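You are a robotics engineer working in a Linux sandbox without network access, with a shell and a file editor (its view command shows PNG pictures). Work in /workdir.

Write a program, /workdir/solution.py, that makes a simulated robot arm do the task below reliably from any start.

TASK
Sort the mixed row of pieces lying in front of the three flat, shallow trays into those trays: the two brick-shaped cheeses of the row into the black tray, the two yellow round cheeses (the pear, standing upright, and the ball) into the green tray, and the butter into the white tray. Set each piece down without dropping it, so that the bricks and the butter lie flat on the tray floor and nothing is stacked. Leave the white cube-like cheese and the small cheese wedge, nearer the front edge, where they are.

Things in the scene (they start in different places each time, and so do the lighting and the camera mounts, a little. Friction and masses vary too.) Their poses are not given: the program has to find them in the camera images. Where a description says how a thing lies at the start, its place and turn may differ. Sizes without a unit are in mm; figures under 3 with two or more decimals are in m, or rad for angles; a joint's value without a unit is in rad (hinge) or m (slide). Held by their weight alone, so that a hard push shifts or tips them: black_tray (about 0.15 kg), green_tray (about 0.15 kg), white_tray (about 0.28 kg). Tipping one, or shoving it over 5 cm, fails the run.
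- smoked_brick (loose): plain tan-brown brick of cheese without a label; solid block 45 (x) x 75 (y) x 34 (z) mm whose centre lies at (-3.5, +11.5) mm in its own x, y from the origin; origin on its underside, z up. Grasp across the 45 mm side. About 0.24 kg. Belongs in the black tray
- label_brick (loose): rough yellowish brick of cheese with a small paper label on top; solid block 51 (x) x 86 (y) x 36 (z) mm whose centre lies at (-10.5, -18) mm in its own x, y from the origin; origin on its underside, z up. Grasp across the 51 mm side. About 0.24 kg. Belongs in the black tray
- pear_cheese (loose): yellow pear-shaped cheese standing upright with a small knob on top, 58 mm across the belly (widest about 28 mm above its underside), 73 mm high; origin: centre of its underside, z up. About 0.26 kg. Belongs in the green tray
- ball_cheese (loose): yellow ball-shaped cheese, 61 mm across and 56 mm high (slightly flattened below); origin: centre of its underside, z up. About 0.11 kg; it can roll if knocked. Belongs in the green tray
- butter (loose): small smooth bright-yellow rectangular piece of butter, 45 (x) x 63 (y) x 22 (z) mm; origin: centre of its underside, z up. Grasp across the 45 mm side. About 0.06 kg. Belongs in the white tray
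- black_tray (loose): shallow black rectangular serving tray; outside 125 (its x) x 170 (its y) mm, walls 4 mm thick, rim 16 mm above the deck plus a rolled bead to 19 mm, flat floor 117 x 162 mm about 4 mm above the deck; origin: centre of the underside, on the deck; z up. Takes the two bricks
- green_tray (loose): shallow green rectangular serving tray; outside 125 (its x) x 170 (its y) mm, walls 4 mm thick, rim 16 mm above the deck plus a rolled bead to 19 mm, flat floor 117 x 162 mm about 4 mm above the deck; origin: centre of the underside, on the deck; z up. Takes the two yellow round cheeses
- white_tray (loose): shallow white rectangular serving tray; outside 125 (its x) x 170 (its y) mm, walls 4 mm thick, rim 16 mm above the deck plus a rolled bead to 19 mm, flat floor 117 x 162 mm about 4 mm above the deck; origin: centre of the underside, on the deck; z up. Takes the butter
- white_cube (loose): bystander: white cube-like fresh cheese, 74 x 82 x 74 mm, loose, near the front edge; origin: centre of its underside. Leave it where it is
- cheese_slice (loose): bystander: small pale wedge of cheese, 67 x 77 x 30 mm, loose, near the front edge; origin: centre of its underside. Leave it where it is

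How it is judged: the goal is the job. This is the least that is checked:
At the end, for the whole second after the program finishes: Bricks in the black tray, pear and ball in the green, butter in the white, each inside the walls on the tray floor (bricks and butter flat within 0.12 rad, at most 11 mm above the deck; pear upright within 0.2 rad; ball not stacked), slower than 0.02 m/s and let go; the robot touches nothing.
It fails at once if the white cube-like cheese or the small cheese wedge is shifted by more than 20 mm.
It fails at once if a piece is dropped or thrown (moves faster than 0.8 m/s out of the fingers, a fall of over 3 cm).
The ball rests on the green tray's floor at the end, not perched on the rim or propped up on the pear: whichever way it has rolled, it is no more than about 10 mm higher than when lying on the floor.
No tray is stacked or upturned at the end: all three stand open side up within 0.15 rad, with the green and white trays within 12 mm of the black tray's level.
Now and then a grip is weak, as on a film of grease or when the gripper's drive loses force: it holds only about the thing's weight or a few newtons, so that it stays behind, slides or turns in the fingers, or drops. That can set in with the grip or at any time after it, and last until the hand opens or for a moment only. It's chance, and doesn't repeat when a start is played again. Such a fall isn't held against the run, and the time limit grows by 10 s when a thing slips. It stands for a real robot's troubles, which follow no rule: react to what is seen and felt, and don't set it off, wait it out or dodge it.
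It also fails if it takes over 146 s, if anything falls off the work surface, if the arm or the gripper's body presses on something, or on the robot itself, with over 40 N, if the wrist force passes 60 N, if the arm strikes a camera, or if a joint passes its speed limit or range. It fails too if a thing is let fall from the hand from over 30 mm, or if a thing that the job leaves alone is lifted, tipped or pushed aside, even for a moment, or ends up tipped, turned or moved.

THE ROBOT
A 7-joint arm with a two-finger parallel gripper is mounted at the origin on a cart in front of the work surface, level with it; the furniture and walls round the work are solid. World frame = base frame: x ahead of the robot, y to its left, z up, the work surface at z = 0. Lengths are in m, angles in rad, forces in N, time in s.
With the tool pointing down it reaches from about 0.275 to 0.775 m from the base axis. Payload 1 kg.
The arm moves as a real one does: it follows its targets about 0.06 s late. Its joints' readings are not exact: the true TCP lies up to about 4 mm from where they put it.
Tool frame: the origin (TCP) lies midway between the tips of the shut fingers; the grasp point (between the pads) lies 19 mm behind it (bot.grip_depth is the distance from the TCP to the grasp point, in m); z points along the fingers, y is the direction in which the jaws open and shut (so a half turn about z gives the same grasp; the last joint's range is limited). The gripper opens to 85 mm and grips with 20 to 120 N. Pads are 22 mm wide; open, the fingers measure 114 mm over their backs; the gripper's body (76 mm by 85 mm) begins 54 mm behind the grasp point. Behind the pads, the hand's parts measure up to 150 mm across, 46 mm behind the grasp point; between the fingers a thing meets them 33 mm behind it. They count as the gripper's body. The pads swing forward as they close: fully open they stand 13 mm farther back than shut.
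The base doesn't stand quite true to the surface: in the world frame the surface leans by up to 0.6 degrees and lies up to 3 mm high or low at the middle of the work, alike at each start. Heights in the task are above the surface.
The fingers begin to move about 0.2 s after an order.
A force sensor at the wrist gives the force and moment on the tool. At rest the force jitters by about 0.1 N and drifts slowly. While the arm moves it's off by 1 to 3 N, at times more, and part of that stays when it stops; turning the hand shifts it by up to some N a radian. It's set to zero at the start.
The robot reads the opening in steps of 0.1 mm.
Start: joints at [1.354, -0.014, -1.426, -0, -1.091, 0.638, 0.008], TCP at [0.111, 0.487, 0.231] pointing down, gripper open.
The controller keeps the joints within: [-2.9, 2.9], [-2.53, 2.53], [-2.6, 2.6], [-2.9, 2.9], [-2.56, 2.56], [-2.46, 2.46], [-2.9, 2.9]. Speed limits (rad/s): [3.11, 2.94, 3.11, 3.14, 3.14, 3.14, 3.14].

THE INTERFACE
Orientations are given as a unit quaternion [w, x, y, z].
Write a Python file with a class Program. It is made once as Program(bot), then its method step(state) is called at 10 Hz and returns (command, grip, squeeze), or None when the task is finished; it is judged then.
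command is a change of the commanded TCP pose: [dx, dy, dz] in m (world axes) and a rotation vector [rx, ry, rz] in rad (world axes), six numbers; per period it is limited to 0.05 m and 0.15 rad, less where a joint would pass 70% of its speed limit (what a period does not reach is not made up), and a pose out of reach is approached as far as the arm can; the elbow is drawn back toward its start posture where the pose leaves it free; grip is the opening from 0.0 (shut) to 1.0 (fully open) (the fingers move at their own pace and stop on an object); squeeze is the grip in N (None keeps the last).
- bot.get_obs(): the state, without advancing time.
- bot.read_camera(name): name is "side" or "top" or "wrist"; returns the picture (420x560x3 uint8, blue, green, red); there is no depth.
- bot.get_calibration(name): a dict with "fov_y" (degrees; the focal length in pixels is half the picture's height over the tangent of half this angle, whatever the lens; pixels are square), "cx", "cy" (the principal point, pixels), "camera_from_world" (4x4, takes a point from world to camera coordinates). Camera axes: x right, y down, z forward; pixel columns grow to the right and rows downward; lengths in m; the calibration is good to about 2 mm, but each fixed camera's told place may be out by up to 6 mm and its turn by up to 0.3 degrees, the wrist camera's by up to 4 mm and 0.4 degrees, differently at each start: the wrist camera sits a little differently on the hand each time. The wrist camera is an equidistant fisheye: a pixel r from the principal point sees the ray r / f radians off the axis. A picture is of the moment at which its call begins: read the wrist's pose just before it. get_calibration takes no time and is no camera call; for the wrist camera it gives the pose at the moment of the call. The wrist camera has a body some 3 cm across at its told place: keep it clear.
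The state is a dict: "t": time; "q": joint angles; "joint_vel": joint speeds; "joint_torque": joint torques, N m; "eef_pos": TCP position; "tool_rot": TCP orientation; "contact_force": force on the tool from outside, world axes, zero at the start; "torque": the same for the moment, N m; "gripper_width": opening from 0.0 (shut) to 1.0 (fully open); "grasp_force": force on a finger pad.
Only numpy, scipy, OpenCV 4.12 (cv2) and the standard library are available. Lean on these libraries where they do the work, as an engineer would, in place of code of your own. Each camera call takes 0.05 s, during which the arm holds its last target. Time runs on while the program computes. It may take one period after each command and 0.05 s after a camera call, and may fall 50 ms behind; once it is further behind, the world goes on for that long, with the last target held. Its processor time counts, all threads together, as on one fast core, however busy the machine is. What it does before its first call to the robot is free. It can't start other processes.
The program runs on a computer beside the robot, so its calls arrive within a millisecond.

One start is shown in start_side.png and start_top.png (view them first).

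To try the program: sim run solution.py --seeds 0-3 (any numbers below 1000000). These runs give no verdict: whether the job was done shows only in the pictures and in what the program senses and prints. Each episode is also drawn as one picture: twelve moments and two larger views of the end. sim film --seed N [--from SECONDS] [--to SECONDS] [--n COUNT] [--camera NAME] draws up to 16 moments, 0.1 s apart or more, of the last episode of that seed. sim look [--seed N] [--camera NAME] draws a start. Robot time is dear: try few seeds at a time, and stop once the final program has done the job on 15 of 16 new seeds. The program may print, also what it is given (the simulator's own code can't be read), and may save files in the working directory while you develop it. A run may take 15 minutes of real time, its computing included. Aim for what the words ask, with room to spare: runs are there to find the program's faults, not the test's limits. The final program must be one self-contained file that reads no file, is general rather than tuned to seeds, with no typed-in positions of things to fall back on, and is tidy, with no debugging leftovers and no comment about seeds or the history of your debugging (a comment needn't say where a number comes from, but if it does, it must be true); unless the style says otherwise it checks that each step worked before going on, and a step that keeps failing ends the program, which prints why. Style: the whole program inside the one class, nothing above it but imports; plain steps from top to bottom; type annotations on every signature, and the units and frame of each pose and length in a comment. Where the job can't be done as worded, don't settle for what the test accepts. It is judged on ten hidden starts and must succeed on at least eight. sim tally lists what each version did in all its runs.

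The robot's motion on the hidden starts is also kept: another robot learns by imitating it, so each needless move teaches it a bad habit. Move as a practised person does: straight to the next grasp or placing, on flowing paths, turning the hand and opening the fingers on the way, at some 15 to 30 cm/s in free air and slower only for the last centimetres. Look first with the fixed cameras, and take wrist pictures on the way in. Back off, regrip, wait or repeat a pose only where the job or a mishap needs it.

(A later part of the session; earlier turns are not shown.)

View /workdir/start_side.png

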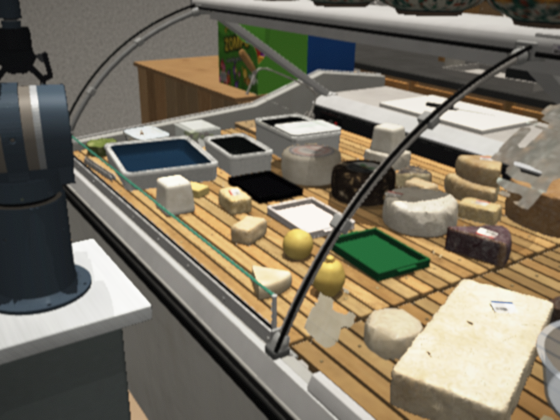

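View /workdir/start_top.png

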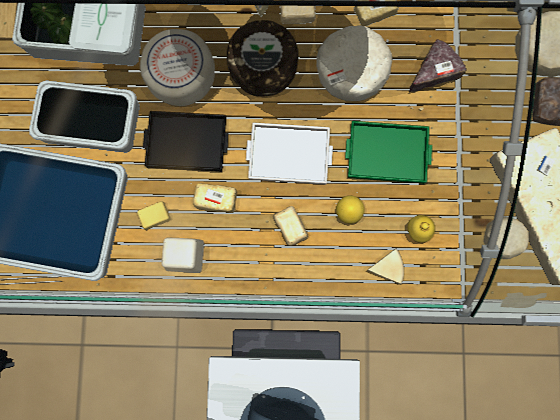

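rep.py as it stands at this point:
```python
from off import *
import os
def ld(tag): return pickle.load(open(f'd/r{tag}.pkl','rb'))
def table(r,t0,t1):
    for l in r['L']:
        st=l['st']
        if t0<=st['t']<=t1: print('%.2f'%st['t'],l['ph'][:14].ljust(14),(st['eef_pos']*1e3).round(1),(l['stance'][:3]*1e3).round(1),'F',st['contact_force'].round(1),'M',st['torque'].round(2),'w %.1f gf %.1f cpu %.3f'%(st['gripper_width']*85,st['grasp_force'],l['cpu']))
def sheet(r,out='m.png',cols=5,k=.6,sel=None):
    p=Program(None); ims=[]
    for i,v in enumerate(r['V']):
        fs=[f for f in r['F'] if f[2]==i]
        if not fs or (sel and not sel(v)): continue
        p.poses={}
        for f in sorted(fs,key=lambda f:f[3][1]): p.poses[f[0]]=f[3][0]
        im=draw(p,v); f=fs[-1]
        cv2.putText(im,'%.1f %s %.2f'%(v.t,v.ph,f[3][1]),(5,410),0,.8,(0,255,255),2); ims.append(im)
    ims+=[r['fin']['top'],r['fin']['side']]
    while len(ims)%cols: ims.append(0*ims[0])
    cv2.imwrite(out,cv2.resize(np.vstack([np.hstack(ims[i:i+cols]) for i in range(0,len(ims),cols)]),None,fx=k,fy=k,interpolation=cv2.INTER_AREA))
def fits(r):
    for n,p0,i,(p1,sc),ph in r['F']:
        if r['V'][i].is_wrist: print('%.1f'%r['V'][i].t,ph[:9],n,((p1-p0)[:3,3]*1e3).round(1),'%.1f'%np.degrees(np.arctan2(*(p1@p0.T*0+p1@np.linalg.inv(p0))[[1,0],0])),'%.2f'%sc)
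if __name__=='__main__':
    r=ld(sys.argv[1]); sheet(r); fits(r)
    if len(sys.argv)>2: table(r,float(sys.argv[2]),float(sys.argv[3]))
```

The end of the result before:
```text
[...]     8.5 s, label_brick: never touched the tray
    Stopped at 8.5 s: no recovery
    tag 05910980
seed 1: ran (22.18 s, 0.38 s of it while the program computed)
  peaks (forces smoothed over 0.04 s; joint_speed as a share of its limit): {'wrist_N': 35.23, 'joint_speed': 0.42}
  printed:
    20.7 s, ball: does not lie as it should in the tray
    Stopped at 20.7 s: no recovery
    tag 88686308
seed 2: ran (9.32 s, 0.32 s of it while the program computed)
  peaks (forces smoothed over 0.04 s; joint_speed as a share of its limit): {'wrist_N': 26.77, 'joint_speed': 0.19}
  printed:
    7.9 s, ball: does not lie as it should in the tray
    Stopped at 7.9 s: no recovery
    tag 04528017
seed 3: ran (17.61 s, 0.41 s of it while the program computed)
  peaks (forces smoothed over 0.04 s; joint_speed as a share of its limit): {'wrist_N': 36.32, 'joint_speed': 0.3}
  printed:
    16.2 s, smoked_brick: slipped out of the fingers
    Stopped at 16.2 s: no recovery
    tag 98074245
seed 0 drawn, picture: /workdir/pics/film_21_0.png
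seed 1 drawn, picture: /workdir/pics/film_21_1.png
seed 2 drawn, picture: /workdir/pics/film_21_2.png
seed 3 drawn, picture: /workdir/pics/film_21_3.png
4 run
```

```bash
cd /workdir; python3 rep.py 05910980 0 9; cp m.png m0.png; python3 rep.py 88686308 3 9; cp m.png m1.png;  python3 rep.py 04528017 4 8; python3 rep.py 98074245 14 17
```

View /workdir/m0.png

View /workdir/m1.png

View /workdir/m.png

```text
2.3 reach lab label_brick [-0.9  1.7  0. ] 1.2 0.71
6.1 carry lab black_tray [-1.7 -1.7  0. ] -0.0 0.93
0.00 reach label_br [111.4 487.1 230.7] [113.6 485.9 229.7] F [0. 0. 0.] M [-0. -0. -0.] w 85.0 gf 0.0 cpu 0.890
0.57 reach label_br [111.6 487.1 230.8] [120.  482.6 226.9] F [-0.4  0.4 -0.3] M [ 0.01  0.02 -0.  ] w 85.0 gf 0.0 cpu 0.000
0.68 reach label_br [115.5 487.  231.3] [130.2 477.3 222.5] F [-1.1  0.6  0.6] M [0.02 0.03 0.  ] w 85.0 gf 0.0 cpu 0.000
0.78 reach label_br [124.4 483.8 228.7] [143.7 470.2 216.7] F [-1.1  0.6  0.9] M [ 0.03  0.02 -0.  ] w 72.9 gf 0.0 cpu 0.001
0.88 reach label_br [136.5 475.9 222. ] [160.  461.6 209.6] F [-0.4  0.1 -0.3] M [ 0.01  0.02 -0.  ] w 71.0 gf 0.0 cpu 0.000
0.97 reach label_br [151.6 467.1 214.5] [178.9 451.8 201.4] F [-1.  -0.1 -0.4] M [0.02 0.02 0.  ] w 71.0 gf 0.0 cpu 0.001
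1.07 reach label_br [169.3 457.7 206.9] [199.8 440.9 192.3] F [-0.4  1.   0.3] M [ 0.01  0.01 -0.  ] w 71.0 gf 0.0 cpu 0.000
1.18 reach label_br [189.  446.8 198.4] [222.3 429.1 182.6] F [-0.1 -0.4  0.1] M [ 0.02  0.01 -0.  ] w 71.0 gf 0.0 cpu 0.000
1.27 reach label_br [210.1 434.2 188.8] [246.  416.7 172.3] F [-0.7 -0.1 -0.2] M [-0.    0.01  0.  ] w 71.0 gf 0.0 cpu 0.000
1.38 reach label_br [233.2 422.1 180.1] [270.4 403.9 161.7] F [-0.1  1.1 -1. ] M [ 0.01  0.01 -0.  ] w 71.0 gf 0.0 cpu 0.000
1.48 reach label_br [257.6 410.1 172.1] [295.2 391.  150.9] F [-0.1  0.3  0.4] M [0.   0.01 0.  ] w 71.0 gf 0.0 cpu 0.000
1.57 reach label_br [282.4 397.3 162. ] [319.9 378.1 140.2] F [-0.4  0.5  0. ] M [ 0.  0. -0.] w 71.0 gf 0.0 cpu 0.000
1.68 reach label_br [307.2 384.2 151.1] [344.  365.4 129.7] F [-0.2 -0.4  0. ] M [ 0.  0. -0.] w 71.0 gf 0.0 cpu 0.000
1.77 reach label_br [331.4 371.  139.9] [367.2 353.3 119.7] F [-0.2  1.2 -0.1] M [ 0.01 -0.01  0.  ] w 71.0 gf 0.0 cpu 0.001
1.88 reach label_br [353.5 356.9 127.1] [389.1 341.9 110.2] F [ 0.2 -0.1 -0. ] M [-0.01 -0.    0.  ] w 71.0 gf 0.0 cpu 0.000
1.98 reach label_br [375.2 344.2 116.1] [409.1 331.4 101.5] F [ 0.  -0.8 -0.1] M [-0.01 -0.01 -0.  ] w 71.0 gf 0.0 cpu 0.000
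2.08 reach label_br [396.3 333.4 107.2] [426.9 322.1  93.8] F [ 0.3 -0.1 -0.3] M [ 0.01 -0.01 -0.  ] w 71.0 gf 0.0 cpu 0.000
2.17 reach label_br [415.5 323.7  99.1] [442.  314.2  86.8] F [-0.6 -0.  -0. ] M [-0.01 -0.01 -0.  ] w 71.0 gf 0.0 cpu 0.000
2.27 reach label_br [432.4 315.3  91.8] [454.  307.9  78. ] F [0.7 0.4 0.3] M [-0.02 -0.   -0.  ] w 71.0 gf 0.0 cpu 0.006
2.42 reach label_br [447.  309.8  84.3] [462.4 303.8  67.9] F [-0.7  0.6  0.2] M [ 0.03  0.04 -0.  ] w 71.0 gf 0.0 cpu 0.022
2.52 reach label_br [457.6 305.9  75.8] [466.6 302.   57.4] F [-0.3 -0.3  0.4] M [-0.   -0.03 -0.01] w 71.0 gf 0.0 cpu 0.000
2.62 reach label_br [464.8 302.4  64. ] [466.9 302.2  47.4] F [ 0.6 -0.7 -0.5] M [-0.02 -0.02 -0.  ] w 71.0 gf 0.0 cpu 0.000
2.73 reach label_br [468.7 302.5  54.4] [466.8 302.4  37.4] F [ 0.6  0.3 -0.9] M [-0.   -0.03  0.  ] w 71.0 gf 0.0 cpu 0.001
2.83 reach label_br [470.  303.3  45.7] [466.8 302.4  28. ] F [0.2 0.4 0.4] M [ 0.   -0.02 -0.  ] w 71.0 gf 0.0 cpu 0.000
2.92 reach label_br [468.7 302.5  35. ] [466.8 302.4  20. ] F [ 0.9 -0.2 -0.1] M [-0.   -0.01  0.  ] w 71.0 gf 0.0 cpu 0.000
3.02 reach label_br [467.7 301.9  25. ] [466.8 302.4  14.4] F [ 0.1 -0.5  0.6] M [-0.01 -0.01 -0.  ] w 71.0 gf 0.0 cpu 0.000
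3.12 reach label_br [467.3 301.6  17.5] [466.8 302.4  12. ] F [ 0.3  0.2 -0.4] M [-0.01 -0.01 -0.01] w 71.0 gf 0.0 cpu 0.000
3.23 reach label_br [467.1 301.8  13.2] [466.8 302.4  11.9] F [ 0.2 -0.5 -0.1] M [-0.01 -0.   -0.01] w 71.0 gf 0.0 cpu 0.000
3.33 grasp label_br [467.  302.1  12.1] [466.8 302.4  11.9] F [ 0.3 -0.2  0.1] M [-0. -0. -0.] w 71.0 gf 0.0 cpu 0.001
3.42 grasp label_br [467.  302.3  12.1] [466.8 302.4  11.9] F [ 0.2 -0.1  0.1] M [-0.  0.  0.] w 71.0 gf 0.0 cpu 0.000
3.52 grasp label_br [467.  302.4  12.1] [466.8 302.4  11.9] F [ 0.3 -0.1 -0.1] M [-0.   -0.01  0.  ] w 71.0 gf 0.0 cpu 0.000
3.62 grasp label_br [466.9 302.7  12.1] [466.8 302.4  11.9] F [ 0.1  0.  -0.1] M [-0.   -0.01  0.  ] w 58.0 gf 0.0 cpu 0.000
3.73 grasp label_br [467.1 302.9  12.3] [466.8 302.4  11.9] F [-0.4 -1.3 21. ] M [-0.24  0.03 -0.01] w 50.7 gf 36.7 cpu 0.000
3.83 carry label_br [467.1 302.9  12.3] [466.8 302.4  15.8] F [-0.5 -1.  19.7] M [-0.18  0.06 -0.01] w 50.7 gf 36.7 cpu 0.005
3.92 carry label_br [467.1 302.9  12.4] [466.8 302.4  25.1] F [ 0.1 -0.7 15.4] M [-0.14 -0.02 -0.  ] w 50.7 gf 36.4 cpu 0.000
4.03 carry label_br [465.4 301.8  13.8] [466.9 302.1  36.5] F [ 0.1  0.6 -4.2] M [ 0.03 -0.03 -0.  ] w 50.6 gf 36.5 cpu 0.000
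4.12 carry label_br [463.  300.2  23.3] [468.  298.6  46.6] F [-0.4 -1.2 -4.1] M [-0.04  0.04  0.01] w 50.6 gf 36.5 cpu 0.000
4.22 carry label_br [465.8 301.8  38.8] [470.2 291.5  51.9] F [ 0.4 -0.2 -2.3] M [ 0.06 -0.03 -0.  ] w 50.6 gf 36.5 cpu 0.001
4.33 carry label_br [469.1 299.   50.8] [473.4 281.1  52. ] F [-0.1  0.9 -2. ] M [ 0.09 -0.02 -0.  ] w 50.6 gf 36.5 cpu 0.000
4.42 carry label_br [473.6 290.5  56.2] [477.5 267.7  52. ] F [-0.1  0.7 -2.1] M [ 0.06 -0.04  0.  ] w 50.6 gf 36.5 cpu 0.000
4.53 carry label_br [477.2 277.2  56.1] [482.5 251.6  52. ] F [ 0.5  1.2 -2.9] M [ 0.02 -0.01 -0.  ] w 50.6 gf 36.5 cpu 0.000
4.62 carry label_br [480.2 260.7  53.5] [488.2 233.   52. ] F [ 0.6 -0.3 -3.2] M [ 0.03 -0.   -0.  ] w 50.6 gf 36.4 cpu 0.000
4.72 carry label_br [484.7 242.6  52.4] [494.6 212.4  52. ] F [ 0.4  0.1 -3. ] M [ 0.02  0.01 -0.  ] w 50.6 gf 36.4 cpu 0.001
4.83 carry label_br [491.  223.2  52.7] [501.5 190.   52. ] F [ 0.4  0.2 -3.5] M [ 0.03 -0.02 -0.01] w 50.6 gf 36.4 cpu 0.000
4.92 carry label_br [497.7 201.7  52.9] [508.8 166.2  52. ] F [ 0.6  0.2 -2.3] M [ 0.02 -0.02 -0.  ] w 50.6 gf 36.4 cpu 0.000
5.03 carry label_br [504.8 178.6  52.9] [516.6 141.1  52. ] F [ 0.8 -0.  -3.3] M [ 0.02 -0.02 -0.  ] w 50.6 gf 36.4 cpu 0.000
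5.12 carry label_br [512.2 154.1  52.9] [524.6 115.2  52. ] F [-1.  -0.1 -3.6] M [ 0.01 -0.05  0.  ] w 50.6 gf 36.4 cpu 0.000
5.22 carry label_br [519.3 128.4  52.9] [532.7  88.7  52. ] F [ 1.6 -1.  -2.9] M [ 0.01 -0.05  0.  ] w 50.6 gf 36.4 cpu 0.000
5.33 carry label_br [525.8 101.9  53.1] [541.  62.  52.] F [ 0.2 -0.2 -3.8] M [-0.01 -0.01 -0.  ] w 50.6 gf 36.4 cpu 0.000
5.42 carry label_br [533.5  75.3  53.5] [549.2  35.3  52. ] F [ 0.1  0.1 -3.3] M [-0.01 -0.01 -0.01] w 50.6 gf 36.4 cpu 0.000
5.53 carry label_br [542.   48.7  53.8] [557.3   9.   52. ] F [ 0.4 -0.7 -2. ] M [-0.01 -0.03 -0.  ] w 50.6 gf 36.4 cpu 0.000
5.62 carry label_br [550.1  22.3  53.8] [565.2 -16.6  52. ] F [ 0.1 -0.  -2.6] M [-0.02 -0.03 -0.01] w 50.6 gf 36.4 cpu 0.000
5.72 carry label_br [558.1  -3.7  53.8] [572.8 -41.3  52. ] F [ 1.4 -1.3 -2. ] M [-0.02 -0.04 -0.01] w 50.6 gf 36.4 cpu 0.001
5.83 carry label_br [565.8 -28.8  53.8] [580.1 -64.7  52. ] F [ 1.1 -1.4 -2.5] M [-0.03 -0.04 -0.01] w 50.6 gf 36.4 cpu 0.000
5.92 carry label_br [573.3 -52.9  53.9] [586.8 -86.6  52. ] F [ 1.5 -0.6 -1.5] M [-0.04 -0.04 -0.01] w 50.6 gf 36.4 cpu 0.001
6.03 carry label_br [580.3 -75.6  53.9] [ 592.9 -106.5   52. ] F [ 0.9 -0.4 -2. ] M [-0.04 -0.04 -0.01] w 50.2 gf 44.5 cpu 0.000
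6.12 carry label_br [586.8 -96.5  53.9] [ 598.4 -124.3   52. ] F [ 0.6 -0.5 -2.6] M [-0.05 -0.04 -0.  ] w 50.2 gf 44.5 cpu 0.006
6.28 carry label_br [ 593.3 -114.9   53.7] [ 602.9 -139.8   52. ] F [-0.5  0.6 -2.7] M [ 0.11  0.02 -0.01] w 50.2 gf 44.5 cpu 0.030
6.38 carry label_br [ 599.  -130.1   53.4] [ 606.1 -152.8   50.7] F [ 1.2 -0.8 -3.2] M [-0.03 -0.05 -0.01] w 50.2 gf 44.5 cpu 0.000
6.47 carry label_br [ 604.8 -145.9   53. ] [ 608.4 -162.7   46.7] F [ 0.6 -1.  -2.2] M [-0.07 -0.07 -0.01] w 50.2 gf 44.5 cpu 0.002
6.58 carry label_br [ 607.9 -158.    50.2] [ 610.  -168.9   41. ] F [ 0.4 -1.5 -2.6] M [-0.07 -0.06 -0.01] w 50.2 gf 44.5 cpu 0.000
6.67 carry label_br [ 609.4 -166.    44.8] [ 610.7 -171.1   34.5] F [ 1.  -1.3 -2.3] M [-0.07 -0.05 -0.01] w 50.2 gf 44.5 cpu 0.000
6.78 carry label_br [ 609.4 -169.8   38.1] [ 610.7 -171.1   28. ] F [ 0.6 -1.6 -3. ] M [-0.07 -0.03 -0.01] w 50.2 gf 44.5 cpu 0.000
6.88 carry label_br [ 610.5 -170.7   32.7] [ 610.7 -171.1   22.3] F [ 0.8 -1.  -2.5] M [-0.01 -0.02 -0.01] w 50.2 gf 44.5 cpu 0.000
6.97 carry label_br [ 613.  -171.3   28.5] [ 610.7 -171.1   18.4] F [ 1.2 -1.  -2.2] M [-0.04 -0.06 -0.01] w 50.2 gf 44.5 cpu 0.001
7.08 carry label_br [ 612.1 -171.1   22.9] [ 610.7 -171.1   17. ] F [ 0.8 -1.  -2.6] M [-0.03 -0.04 -0.01] w 50.2 gf 44.5 cpu 0.000
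7.17 set_down label [ 610.8 -170.7   18.6] [ 610.7 -171.1   16. ] F [ 0.4 -0.6 -3.2] M [-0.03 -0.02 -0.01] w 50.2 gf 44.5 cpu 0.000
7.28 set_down label [ 610.7 -170.7   17.3] [ 610.7 -171.1   15. ] F [ 0.9 -0.9 -3.1] M [-0.03 -0.04 -0.01] w 50.2 gf 44.5 cpu 0.000
7.38 set_down label [ 611.2 -170.9   16.9] [ 610.7 -171.1   14. ] F [ 1.4 -0.9 -2.7] M [-0.04 -0.04 -0.01] w 50.2 gf 44.5 cpu 0.000
7.47 set_down label [ 611.2 -170.9   15.9] [ 610.7 -171.1   13. ] F [ 0.9 -0.9 -2.9] M [-0.04 -0.05 -0.01] w 50.2 gf 44.5 cpu 0.000
7.58 set_down label [ 611.1 -170.9   14.8] [ 610.7 -171.1   12. ] F [-0.5 -2.4  5.7] M [-0.15  0.21 -0.02] w 50.2 gf 45.6 cpu 0.000
7.67 set_down label [ 611.3 -170.9   14.4] [ 610.7 -171.1   11. ] F [-0.7 -1.6  5.9] M [ 0.02  0.22 -0.02] w 50.2 gf 46.2 cpu 0.000
7.78 set_down label [ 611.6 -171.    13.7] [ 610.7 -171.1   10. ] F [-0.2  0.2  6. ] M [ 0.35  0.14 -0.02] w 50.2 gf 47.2 cpu 0.000
7.88 set_down label [ 611.8 -171.    12.9] [ 610.7 -171.1    9. ] F [0.6 2.  6.1] M [ 0.65  0.02 -0.03] w 50.2 gf 48.7 cpu 0.002
7.97 set_down label [ 611.9 -171.    11.9] [ 610.7 -171.1    8. ] F [0.6 1.6 6.4] M [ 0.67 -0.04 -0.02] w 50.2 gf 50.6 cpu 0.000
8.07 set_down label [ 612.  -171.    10.9] [ 610.7 -171.1    7. ] F [1.1 2.5 6.8] M [ 0.74 -0.06 -0.03] w 50.2 gf 52.4 cpu 0.001
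8.18 set_down label [ 612.  -171.     9.9] [ 610.7 -171.1    6. ] F [0.9 2.1 7.2] M [ 0.7  -0.04 -0.02] w 50.2 gf 54.2 cpu 0.000
8.28 set_down label [ 612.1 -171.1    9. ] [ 610.7 -171.1    5. ] F [1.1 2.4 7.2] M [ 0.76 -0.05 -0.03] w 50.2 gf 56.0 cpu 0.000
8.38 set_down label [ 612.1 -171.1    8.1] [ 610.7 -171.1    4. ] F [0.9 1.9 7.2] M [ 0.73 -0.05 -0.02] w 50.2 gf 58.0 cpu 0.000
8.47 recover label_ [ 612.1 -171.1    7.1] [ 610.7 -171.1    4. ] F [0.8 2.2 8.1] M [ 0.79 -0.06 -0.02] w 50.2 gf 60.0 cpu 0.000
2.3 reach lab label_brick [ 5.  -3.1  0. ] -2.5 0.65
5.4 carry lab black_tray [-0.7 -4.7  0. ] -1.2 0.96
7.9 set_down  label_brick [-4.2  0.2  0. ] 0.0 0.98
8.7 reach pea pear [ 1.  -1.6  0. ] 0.0 1.00
12.0 carry pea green_tray [ 0.6 -4.7  0. ] 1.2 0.93
14.5 set_down  pear [-1.  -0.4  0. ] 0.0 1.00
15.4 reach bal ball [0.2 4.6 0. ] 0.0 1.00
17.9 carry bal green_tray [-0.2  1.9  0. ] 0.0 0.99
20.6 set_down  ball [-1.7 -0.7  0. ] 0.0 0.00
3.03 reach label_br [475.8 304.3  25.4] [475.1 303.6  14.3] F [ 0.5  0.3 -0.1] M [-0.    0.01 -0.  ] w 71.0 gf 0.0 cpu 0.002
3.13 reach label_br [475.  303.8  17.5] [475.1 303.6  12. ] F [-0.4  0.2  0.4] M [-0.    0.   -0.01] w 71.0 gf 0.0 cpu 0.000
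3.23 reach label_br [474.8 303.8  13.2] [475.1 303.6  12. ] F [ 0.5  0.4 -0.5] M [ 0. -0. -0.] w 71.0 gf 0.0 cpu 0.000
3.33 grasp label_br [475.  303.9  12.2] [475.1 303.6  12. ] F [0.2 0.3 0.1] M [ 0.   -0.   -0.01] w 71.0 gf 0.0 cpu 0.000
3.43 grasp label_br [475.  303.9  12.2] [475.1 303.6  12. ] F [0.  0.3 0.1] M [ 0.   -0.   -0.01] w 71.0 gf 0.0 cpu 0.000
3.53 grasp label_br [475.1 304.   12.2] [475.1 303.6  12. ] F [0.1 0.3 0.2] M [ 0.   -0.01  0.  ] w 71.0 gf 0.0 cpu 0.000
3.63 grasp label_br [475.1 304.   12.2] [475.1 303.6  12. ] F [0.4 0.4 0.1] M [ 0. -0. -0.] w 58.0 gf 0.0 cpu 0.000
3.73 grasp label_br [475.6 304.3  12.5] [475.1 303.6  12. ] F [-1.6  0.7 24.3] M [0.08 0.29 0.01] w 50.5 gf 37.6 cpu 0.000
3.83 carry label_br [475.6 304.3  12.5] [475.1 303.6  15.8] F [-1.6  0.9 22.5] M [0.11 0.3  0.01] w 50.5 gf 37.5 cpu 0.006
3.93 carry label_br [475.6 304.3  12.5] [475.1 303.6  25.2] F [-1.3  1.3 17.6] M [0.17 0.2  0.01] w 50.5 gf 37.1 cpu 0.000
4.03 carry label_br [473.6 303.1  13.9] [475.2 303.3  36.7] F [ 0.2  0.6 -4.5] M [ 0.02 -0.02 -0.  ] w 50.5 gf 36.7 cpu 0.000
4.13 carry label_br [471.3 301.4  23.3] [476.7 299.9  47. ] F [-0.3  0.1 -3.8] M [-0.02  0.05 -0.01] w 50.5 gf 36.7 cpu 0.001
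4.23 carry label_br [474.9 301.9  38.9] [479.8 293.1  52.6] F [ 0.6  0.2 -2.8] M [ 0.06 -0.01 -0.  ] w 50.5 gf 36.7 cpu 0.002
4.33 carry label_br [479.3 298.5  51.3] [484.2 283.1  52.9] F [ 0.2  0.7 -1.3] M [ 0.07 -0.02  0.  ] w 50.5 gf 36.7 cpu 0.000
4.43 carry label_br [483.9 290.5  56. ] [489.8 270.5  52.9] F [ 0.1  0.4 -1.8] M [0.03 0.01 0.  ] w 50.5 gf 36.7 cpu 0.001
4.53 carry label_br [490.  279.7  57.4] [496.4 255.6  52.9] F [ 0.7  0.9 -2.3] M [ 0.04 -0.01  0.01] w 50.5 gf 36.7 cpu 0.000
4.63 carry label_br [495.8 265.7  57.4] [503.8 238.9  52.9] F [ 1.6  0.7 -2.8] M [0.03 0.   0.  ] w 50.5 gf 36.7 cpu 0.000
4.73 carry label_br [502.1 249.4  57. ] [511.9 220.8  52.9] F [ 0.2  0.2 -2. ] M [0.01 0.03 0.  ] w 50.5 gf 36.7 cpu 0.000
4.83 carry label_br [509.9 231.9  57. ] [520.4 201.6  52.9] F [-0.1  0.4 -2.6] M [ 0.02 -0.01  0.  ] w 50.5 gf 36.7 cpu 0.000
4.93 carry label_br [518.1 213.   57. ] [529.2 181.8  52.9] F [-0.5  0.1 -2.7] M [ 0.02 -0.01 -0.  ] w 50.5 gf 36.7 cpu 0.001
5.03 carry label_br [525.8 193.1  57. ] [538.1 161.9  52.9] F [-0.6 -0.3 -2.3] M [ 0.02 -0.02  0.01] w 50.5 gf 36.6 cpu 0.000
5.13 carry label_br [533.6 172.7  57.3] [546.8 142.1  52.9] F [ 0.2  0.1 -2.6] M [0.   0.02 0.01] w 50.5 gf 36.7 cpu 0.000
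5.23 carry label_br [542.2 152.7  57.9] [555.3 123.   52.9] F [-0.1  1.2 -3.2] M [0.   0.01 0.01] w 50.5 gf 36.7 cpu 0.000
5.33 carry label_br [551.1 133.3  58.1] [563.4 104.9  52.9] F [-1.1 -0.4 -2.9] M [ 0.   -0.01  0.01] w 50.5 gf 36.7 cpu 0.000
5.43 carry label_br [559.4 114.5  58.1] [570.7  88.3  52.9] F [-0.1 -0.2 -3.7] M [-0.01 -0.01  0.  ] w 50.5 gf 36.7 cpu 0.010
5.58 carry label_br [567.   97.2  57.9] [577.3  72.8  52.9] F [-0.8  1.7 -3. ] M [0.12 0.06 0.01] w 50.5 gf 36.7 cpu 0.028
5.68 carry label_br [573.6  82.1  57.8] [582.9  58.8  52.1] F [-0.5  0.3 -3.5] M [ 0.   -0.01  0.01] w 50.5 gf 36.7 cpu 0.000
5.78 carry label_br [580.4  66.6  57.7] [587.2  47.5  48.7] F [-0.2  0.3 -3.3] M [-0.02 -0.02 -0.  ] w 50.5 gf 36.7 cpu 0.000
5.88 carry label_br [585.9  53.5  56.3] [590.2  40.1  43.4] F [-0.7 -0.  -2.7] M [-0.02 -0.02 -0.  ] w 50.5 gf 36.8 cpu 0.000
5.98 carry label_br [589.6  43.7  52.1] [591.6  37.   37. ] F [-1.6 -0.8 -2.6] M [-0.05 -0.03 -0.  ] w 50.5 gf 36.8 cpu 0.000
6.08 carry label_br [590.8  38.1  45.8] [591.7  36.8  30.4] F [-0.4 -0.7 -2.4] M [-0.05  0.01 -0.  ] w 50.5 gf 36.8 cpu 0.000
6.18 carry label_br [593.   37.1  38.9] [591.7  36.8  24.4] F [-0.8  0.4 -2.7] M [ 0.03 -0.01 -0.  ] w 50.5 gf 36.8 cpu 0.000
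6.28 carry label_br [594.7  37.2  32.5] [591.7  36.8  20. ] F [-0.4  0.1 -2.7] M [ 0.01 -0.03 -0.01] w 50.5 gf 36.7 cpu 0.000
6.38 carry label_br [593.2  37.1  25.2] [591.7  36.8  17.9] F [-1.2  0.2 -3.2] M [-0.   -0.01 -0.01] w 50.5 gf 36.7 cpu 0.001
6.48 carry label_br [591.7  37.   20. ] [591.7  36.8  17.9] F [-0.8  0.  -3.4] M [-0.01  0.01 -0.01] w 50.5 gf 36.7 cpu 0.000
6.58 set_down label [591.5  37.   18.4] [591.7  36.8  16.9] F [-0.8 -0.  -2.9] M [-0.   -0.01  0.  ] w 50.5 gf 36.7 cpu 0.000
6.68 set_down label [592.   37.   18.4] [591.7  36.8  15.9] F [-0.9 -0.1 -2.8] M [-0.   -0.02 -0.  ] w 50.5 gf 36.7 cpu 0.000
6.78 set_down label [592.6  37.   18.1] [591.7  36.8  14.9] F [-0.7  0.1 -2.6] M [-0.   -0.03 -0.  ] w 50.5 gf 36.7 cpu 0.000
6.88 set_down label [592.3  37.1  16.7] [591.7  36.8  13.9] F [-0.7  0.5 -2.7] M [ 0.01 -0.01 -0.  ] w 50.5 gf 36.7 cpu 0.000
6.98 set_down label [591.9  37.   15.3] [591.7  36.8  12.9] F [-1.7 -1.3  7.4] M [0.01 0.24 0.01] w 50.5 gf 37.8 cpu 0.000
7.08 set_down label [591.9  37.   15.2] [591.7  36.8  11.9] F [-3.9 -0.9 14. ] M [0.18 0.62 0.02] w 50.5 gf 38.4 cpu 0.000
7.18 set_down label [592.   37.1  15.2] [591.7  36.8  10.9] F [-6.3 -1.7 21.9] M [0.24 1.   0.06] w 50.5 gf 39.3 cpu 0.000
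7.28 set_down label [592.5  37.1  15.1] [591.7  36.8  15.1] F [-5.9 -0.7 27.4] M [0.55 1.03 0.  ] w 50.5 gf 39.7 cpu 0.001
7.38 set_down label [592.6  37.1  15.1] [591.7  36.8  15.1] F [-6.3 -0.5 29.9] M [ 0.59  1.06 -0.01] w 50.5 gf 40.0 cpu 0.001
7.48 set_down label [592.6  37.1  15.1] [591.7  36.8  15.1] F [-6.4 -0.5 29.9] M [ 0.59  1.06 -0.  ] w 50.5 gf 40.0 cpu 0.001
7.58 set_down label [592.4  37.1  14.7] [591.7  36.8  17.7] F [-1.1 -0.1 -0.2] M [-0.    0.01 -0.  ] w 58.4 gf 0.0 cpu 0.000
7.68 set_down label [592.2  37.1  14.7] [591.7  36.8  24.5] F [-0.7 -0.4 -0. ] M [-0.   -0.    0.01] w 58.4 gf 0.0 cpu 0.000
7.78 set_down label [589.7  36.9  15.2] [591.7  36.8  34.1] F [-0.8 -0.5 -0.5] M [-0. -0. -0.] w 58.4 gf 0.0 cpu 0.000
7.88 set_down label [587.7  36.9  22.5] [591.7  36.8  45.1] F [-1.1  0.2 -1. ] M [-0.    0.03 -0.01] w 58.4 gf 0.0 cpu 0.004
8.03 reach pear     [591.7  37.4  38.5] [588.3  36.   60. ] F [-0.9  0.4 -0.6] M [-0.01 -0.02 -0.  ] w 58.4 gf 0.0 cpu 0.052
8.13 reach pear     [589.6  37.2  50.7] [579.1  33.7  78.9] F [-0.3  0.2 -0.7] M [-0.01 -0.01  0.  ] w 58.4 gf 0.0 cpu 0.000
8.23 reach pear     [585.6  36.9  69.2] [565.3  30.2  97.2] F [-0.7  0.6 -1.3] M [-0.   -0.02 -0.01] w 58.4 gf 0.0 cpu 0.001
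8.33 reach pear     [577.8  35.5  91.8] [548.1  26.  109.8] F [-0.6  0.   0.4] M [ 0.01 -0.04 -0.  ] w 58.4 gf 0.0 cpu 0.000
8.43 reach pear     [562.2  31.7 109.4] [528.9  21.2 115.1] F [0.2 0.5 0.8] M [ 0.   -0.03 -0.  ] w 71.3 gf 0.0 cpu 0.000
8.53 reach pear     [543.2  26.9 119.5] [508.7  16.2 115.3] F [-0.7  0.1  0.6] M [-0.   -0.01 -0.  ] w 77.9 gf 0.0 cpu 0.000
8.63 reach pear     [523.2  21.7 122.2] [489.   11.3 115.3] F [-0.5  0.4  0.4] M [-0. -0. -0.] w 77.9 gf 0.0 cpu 0.000
8.73 reach pear     [502.1  16.5 120.9] [470.9   6.8 114.4] F [ 0.2 -0.5 -0.6] M [-0.01  0.02 -0.  ] w 77.9 gf 0.0 cpu 0.006
8.88 reach pear     [483.   11.6 120.4] [455.9   2.7 109.5] F [ 0.9 -0.3 -0.1] M [ 0.01 -0.09 -0.01] w 77.9 gf 0.0 cpu 0.014
8.98 reach pear     [467.7   7.3 118.3] [445.3  -0.6 101.2] F [-0.4 -0.4  0.4] M [-0.  0. -0.] w 77.9 gf 0.0 cpu 0.000
2.2 reach bal ball [-1.9 -3.3  0. ] 0.0 1.00
5.4 carry bal green_tray [-2.3 -3.7  0. ] -1.2 0.99
7.7 set_down  ball [-1.5 -0.3  0. ] -0.0 0.00
4.07 carry ball     [467.9 281.   13. ] [469.1 281.3  35.6] F [ 0.9 -0.3 -2.7] M [ 0.01 -0.02  0.  ] w 57.5 gf 37.6 cpu 0.001
4.17 carry ball     [465.6 279.6  22.7] [471.2 276.7  45.8] F [-1.8 -0.1 -2. ] M [-0.02  0.04 -0.01] w 57.5 gf 37.6 cpu 0.000
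4.27 carry ball     [468.7 280.5  38.1] [475.5 267.4  51.3] F [ 0.5  0.9 -1. ] M [ 0.06  0.01 -0.01] w 57.5 gf 37.6 cpu 0.000
4.37 carry ball     [473.7 275.7  50.1] [481.7 254.   51.6] F [-0.7  0.8 -0.4] M [ 0.06 -0.01  0.  ] w 57.5 gf 37.6 cpu 0.000
4.47 carry ball     [479.7 263.9  54.4] [489.4 237.2  51.6] F [-0.6  1.2 -0.4] M [0.03 0.01 0.  ] w 57.5 gf 37.6 cpu 0.000
4.57 carry ball     [487.7 248.1  54.9] [498.5 217.4  51.6] F [ 0.5  0.7 -1.4] M [ 0.02 -0.    0.01] w 57.5 gf 37.6 cpu 0.001
4.67 carry ball     [496.4 229.5  54.8] [508.6 195.3  51.6] F [ 0.3  0.5 -0.3] M [0.01 0.   0.  ] w 57.5 gf 37.6 cpu 0.002
4.77 carry ball     [505.6 208.1  54.8] [519.6 171.5  51.6] F [ 0.6  0.8 -0.9] M [ 0.01 -0.    0.  ] w 57.5 gf 37.6 cpu 0.000
4.87 carry ball     [514.5 184.4  54.8] [531.  146.6  51.6] F [ 0.1  0.2 -1.2] M [ 0. -0.  0.] w 57.5 gf 37.6 cpu 0.001
4.97 carry ball     [523.8 159.3  55.1] [542.7 121.2  51.6] F [-1.2 -0.4 -1.3] M [-0.01  0.03 -0.01] w 57.5 gf 37.6 cpu 0.000
5.07 carry ball     [535.6 134.2  55.5] [554.3  96.   51.6] F [-0.3  0.  -1.8] M [ 0.   -0.01  0.  ] w 57.5 gf 37.6 cpu 0.000
5.17 carry ball     [547.4 108.7  55.6] [565.6  71.4  51.6] F [-0.5 -0.5 -1.7] M [-0.01 -0.    0.  ] w 57.5 gf 37.6 cpu 0.000
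5.27 carry ball     [558.8  83.6  55.6] [576.3  48.1  51.6] F [ 0.4  0.1 -0.9] M [-0.01 -0.   -0.  ] w 57.5 gf 37.6 cpu 0.000
5.37 carry ball     [569.8  59.4  55.6] [586.1  26.7  51.6] F [-0.2  0.6 -2. ] M [-0.01 -0.01  0.  ] w 57.5 gf 37.6 cpu 0.008
5.52 carry ball     [580.3  37.7  55. ] [594.3   7.2  51.6] F [-1.6  1.4 -0.7] M [0.11 0.05 0.01] w 57.5 gf 37.6 cpu 0.030
5.62 carry ball     [588.6  19.   54.5] [600.5  -9.9  50.2] F [-0.1  0.1 -0.9] M [ 0.   -0.01 -0.  ] w 57.5 gf 37.6 cpu 0.000
5.72 carry ball     [597.1  -0.4  54.2] [605.  -23.2  46.2] F [ 0.7 -0.6 -0.5] M [-0.03 -0.03 -0.  ] w 57.5 gf 37.6 cpu 0.000
5.82 carry ball     [603.3 -16.3  51.6] [608.2 -31.6  40.5] F [ 0.5 -0.3 -1.3] M [-0.04 -0.03 -0.  ] w 57.5 gf 37.6 cpu 0.000
5.92 carry ball     [606.9 -27.5  45.6] [609.5 -34.6  34. ] F [-0.1 -1.1 -0.8] M [-0.04 -0.03 -0.  ] w 57.5 gf 37.6 cpu 0.000
6.02 carry ball     [608.  -33.2  38.2] [609.5 -34.6  27.4] F [ 0.1 -0.4 -1.1] M [-0.04 -0.03 -0.  ] w 57.5 gf 37.6 cpu 0.000
6.12 carry ball     [609.  -34.2  32. ] [609.5 -34.6  21.8] F [-0.4  0.1 -1.4] M [ 0.01  0.01 -0.01] w 57.5 gf 37.6 cpu 0.000
6.22 carry ball     [611.8 -34.4  27.9] [609.5 -34.6  17.9] F [ 0.4 -0.3 -0.8] M [-0.01 -0.03  0.  ] w 57.5 gf 37.6 cpu 0.000
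6.32 carry ball     [611.2 -34.3  22.6] [609.5 -34.6  16.6] F [-0.1 -0.2 -1.1] M [-0.01 -0.   -0.  ] w 57.5 gf 37.6 cpu 0.000
6.42 set_down ball  [609.7 -34.3  18.2] [609.5 -34.6  15.6] F [-0.1 -0.2 -1.5] M [-0.01  0.01 -0.  ] w 57.5 gf 37.6 cpu 0.000
6.52 set_down ball  [609.6 -34.3  16.9] [609.5 -34.6  14.6] F [-0.3 -0.2 -1.1] M [-0. -0. -0.] w 57.5 gf 37.6 cpu 0.000
6.62 set_down ball  [610.1 -34.3  16.4] [609.5 -34.6  13.6] F [-0.2 -0.4 -1.1] M [-0.01 -0.01 -0.  ] w 57.5 gf 37.6 cpu 0.000
6.72 set_down ball  [610.  -34.3  15.3] [609.5 -34.6  12.6] F [ 0.4  0.1 -1.2] M [-0.   -0.01 -0.  ] w 57.5 gf 37.6 cpu 0.000
6.82 set_down ball  [609.8 -34.3  14. ] [609.5 -34.6  11.6] F [ 0.5  0.2 -0.9] M [-0.01 -0.    0.  ] w 57.5 gf 37.6 cpu 0.000
6.92 set_down ball  [609.8 -34.3  13.6] [609.5 -34.6  10.6] F [-2.3  1.3 12.6] M [0.23 0.36 0.01] w 57.5 gf 38.4 cpu 0.001
7.02 set_down ball  [610.  -34.3  13.6] [609.5 -34.6   9.6] F [-3.8  0.9 18. ] M [ 0.18  0.6  -0.  ] w 57.5 gf 38.8 cpu 0.000
7.12 set_down ball  [610.  -34.3  13.5] [609.5 -34.6  13.5] F [-6.1  1.4 26.3] M [0.27 0.95 0.  ] w 57.5 gf 39.3 cpu 0.000
7.22 set_down ball  [610.2 -34.3  13.5] [609.5 -34.6  13.5] F [-5.1  0.8 26.4] M [0.14 0.8  0.02] w 57.5 gf 39.3 cpu 0.000
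7.32 set_down ball  [610.2 -34.3  13.5] [609.5 -34.6  13.5] F [-5.5  0.7 26.3] M [0.13 0.8  0.02] w 57.5 gf 39.3 cpu 0.000
7.42 set_down ball  [610.  -34.3  13.1] [609.5 -34.6  16.1] F [-0.1 -0.1 -0.7] M [-0.01  0.02  0.  ] w 65.6 gf 0.0 cpu 0.000
7.52 set_down ball  [609.9 -34.3  13.1] [609.5 -34.6  22.9] F [ 0.3  0.  -0.3] M [-0.01 -0.02 -0.  ] w 65.6 gf 0.0 cpu 0.001
7.62 set_down ball  [607.6 -34.1  13.5] [609.5 -34.6  32.5] F [ 0.4 -0.4 -0.4] M [-0.01 -0.01 -0.  ] w 65.6 gf 0.0 cpu 0.001
7.72 set_down ball  [605.5 -34.   20.5] [609.5 -34.6  43.5] F [-0.3 -0.2 -1.5] M [-0.01  0.01  0.  ] w 65.6 gf 0.0 cpu 0.009
7.87 recover ball   [609.4 -34.2  36.6] [609.5 -34.6  43.5] F [-0.6 -0.1 -0.4] M [-0.01 -0.02 -0.01] w 65.6 gf 0.0 cpu 0.015
2.3 reach but butter [3.2 3.8 0. ] -2.8 0.98
4.5 carry but white_tray [-0.2 -2.   0. ] 0.0 0.98
6.7 set_down  butter [ 0.9 -0.8  0. ] 1.5 0.98
7.5 reach bal ball [-0.7  2.1  0. ] 0.0 0.99
10.8 carry bal green_tray [0. 0. 0.] 0.0 0.00
13.4 set_down  ball [ 0.6 -0.4  0. ] -0.0 1.00
14.1 reach smo smoked_brick [-0.3 -1.   0. ] -2.5 0.88
14.01 reach smoked_b [ 561.7 -173.8   78.3] [ 524.1 -166.9   72.6] F [-0.7 -0.1  0.5] M [-0.01 -0.02  0.  ] w 65.0 gf 0.0 cpu 0.000
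14.11 reach smoked_b [ 538.9 -168.4   77.5] [ 503.5 -161.9   71.5] F [-1.3  0.6 -0.3] M [-0.  0. -0.] w 65.0 gf 0.0 cpu 0.006
14.26 reach smoked_b [ 517.4 -163.4   77.3] [ 486.  -157.9   67.1] F [ 1.2 -0.2 -0.2] M [-0.03 -0.1   0.  ] w 65.0 gf 0.0 cpu 0.024
14.36 reach smoked_b [ 499.8 -159.4   75.3] [ 473.2 -155.2   60.1] F [-0.1 -0.2  0.4] M [-0.  0. -0.] w 65.0 gf 0.0 cpu 0.000
14.46 reach smoked_b [ 482.4 -155.5   69.4] [ 466.8 -154.1   51.4] F [-0.4  0.8  0.2] M [-0.    0.04  0.01] w 65.0 gf 0.0 cpu 0.000
14.56 reach smoked_b [ 472.  -153.5   61.6] [ 466.4 -154.2   41.8] F [-0.2 -0.3 -0.3] M [-0.01  0.03 -0.  ] w 65.0 gf 0.0 cpu 0.001
14.66 reach smoked_b [ 467.3 -152.5   53.1] [ 466.4 -154.2   32.2] F [-1.  -0.1  0.1] M [ 0.01  0.07 -0.  ] w 65.0 gf 0.0 cpu 0.000
14.76 reach smoked_b [ 469.7 -153.7   44.4] [ 466.4 -154.2   23.4] F [0.2 0.5 0.4] M [-0.01 -0.02  0.  ] w 65.0 gf 0.0 cpu 0.000
14.86 reach smoked_b [ 469.1 -154.    32.7] [ 466.4 -154.2   16.4] F [-0.2 -0.9  0.1] M [-0.   -0.01 -0.  ] w 65.0 gf 0.0 cpu 0.000
14.96 reach smoked_b [ 467.  -153.7   21.8] [ 466.4 -154.2   12.1] F [-0.1  0.5 -0.5] M [-0.    0.01  0.  ] w 65.0 gf 0.0 cpu 0.000
15.06 reach smoked_b [ 466.  -153.5   14.7] [ 466.4 -154.2   11. ] F [-0.4 -0.5 -0.3] M [-0.01  0.    0.  ] w 65.0 gf 0.0 cpu 0.000
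15.16 grasp smoked_b [ 466.  -153.6   11.6] [ 466.4 -154.2   11. ] F [ 0.  -0.1  0. ] M [-0.01  0.   -0.  ] w 65.0 gf 0.0 cpu 0.000
15.26 grasp smoked_b [ 466.4 -153.8   11.5] [ 466.4 -154.2   11. ] F [-0.1 -0.1 -0. ] M [-0.01 -0.01 -0.  ] w 65.0 gf 0.0 cpu 0.000
15.36 grasp smoked_b [ 466.6 -153.9   11.5] [ 466.4 -154.2   11. ] F [-0.1 -0.1  0.2] M [-0.   -0.01 -0.01] w 65.0 gf 0.0 cpu 0.000
15.46 grasp smoked_b [ 466.8 -153.9   11.5] [ 466.4 -154.2   11. ] F [-0.1  0.1 -0.2] M [-0.01 -0.01  0.  ] w 52.0 gf 0.0 cpu 0.000
15.56 grasp smoked_b [ 467.1 -154.1   11.7] [ 466.4 -154.2   11. ] F [-2.5  0.7 21.5] M [0.17 0.53 0.01] w 45.2 gf 36.4 cpu 0.000
15.66 carry smoked_b [ 467.1 -154.    11.7] [ 466.4 -154.2   14.9] F [-2.7  0.2 20.7] M [0.13 0.55 0.01] w 45.2 gf 36.4 cpu 0.004
15.76 carry smoked_b [ 467.1 -154.    11.5] [ 466.4 -154.2   24.4] F [ 0.2 -0.1 -1.3] M [-0.02 -0.07  0.01] w 45.1 gf 25.6 cpu 0.000
15.86 carry smoked_b [ 464.8 -153.3   14. ] [ 466.6 -153.9   36.1] F [ 0.1 -0.3 -3.1] M [-0.05 -0.13 -0.  ] w 45.2 gf 16.8 cpu 0.000
15.96 carry smoked_b [ 462.3 -152.5   24.4] [ 469.2 -150.    46.8] F [-0.8 -0.1 -2. ] M [ 0.03  0.13 -0.  ] w 45.2 gf 11.8 cpu 0.000
16.06 carry smoked_b [ 465.9 -153.    39.7] [ 474.6 -141.9   53.2] F [-1.4 -0.6 -0.6] M [-0.04  0.01  0.  ] w 40.3 gf 0.0 cpu 0.000
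16.16 recover smoked [ 472.1 -149.2   51.6] [ 474.6 -141.9   53.2] F [-0.1 -0.2 -0.1] M [-0.05 -0.01  0.  ] w 24.5 gf 0.0 cpu 0.000
```

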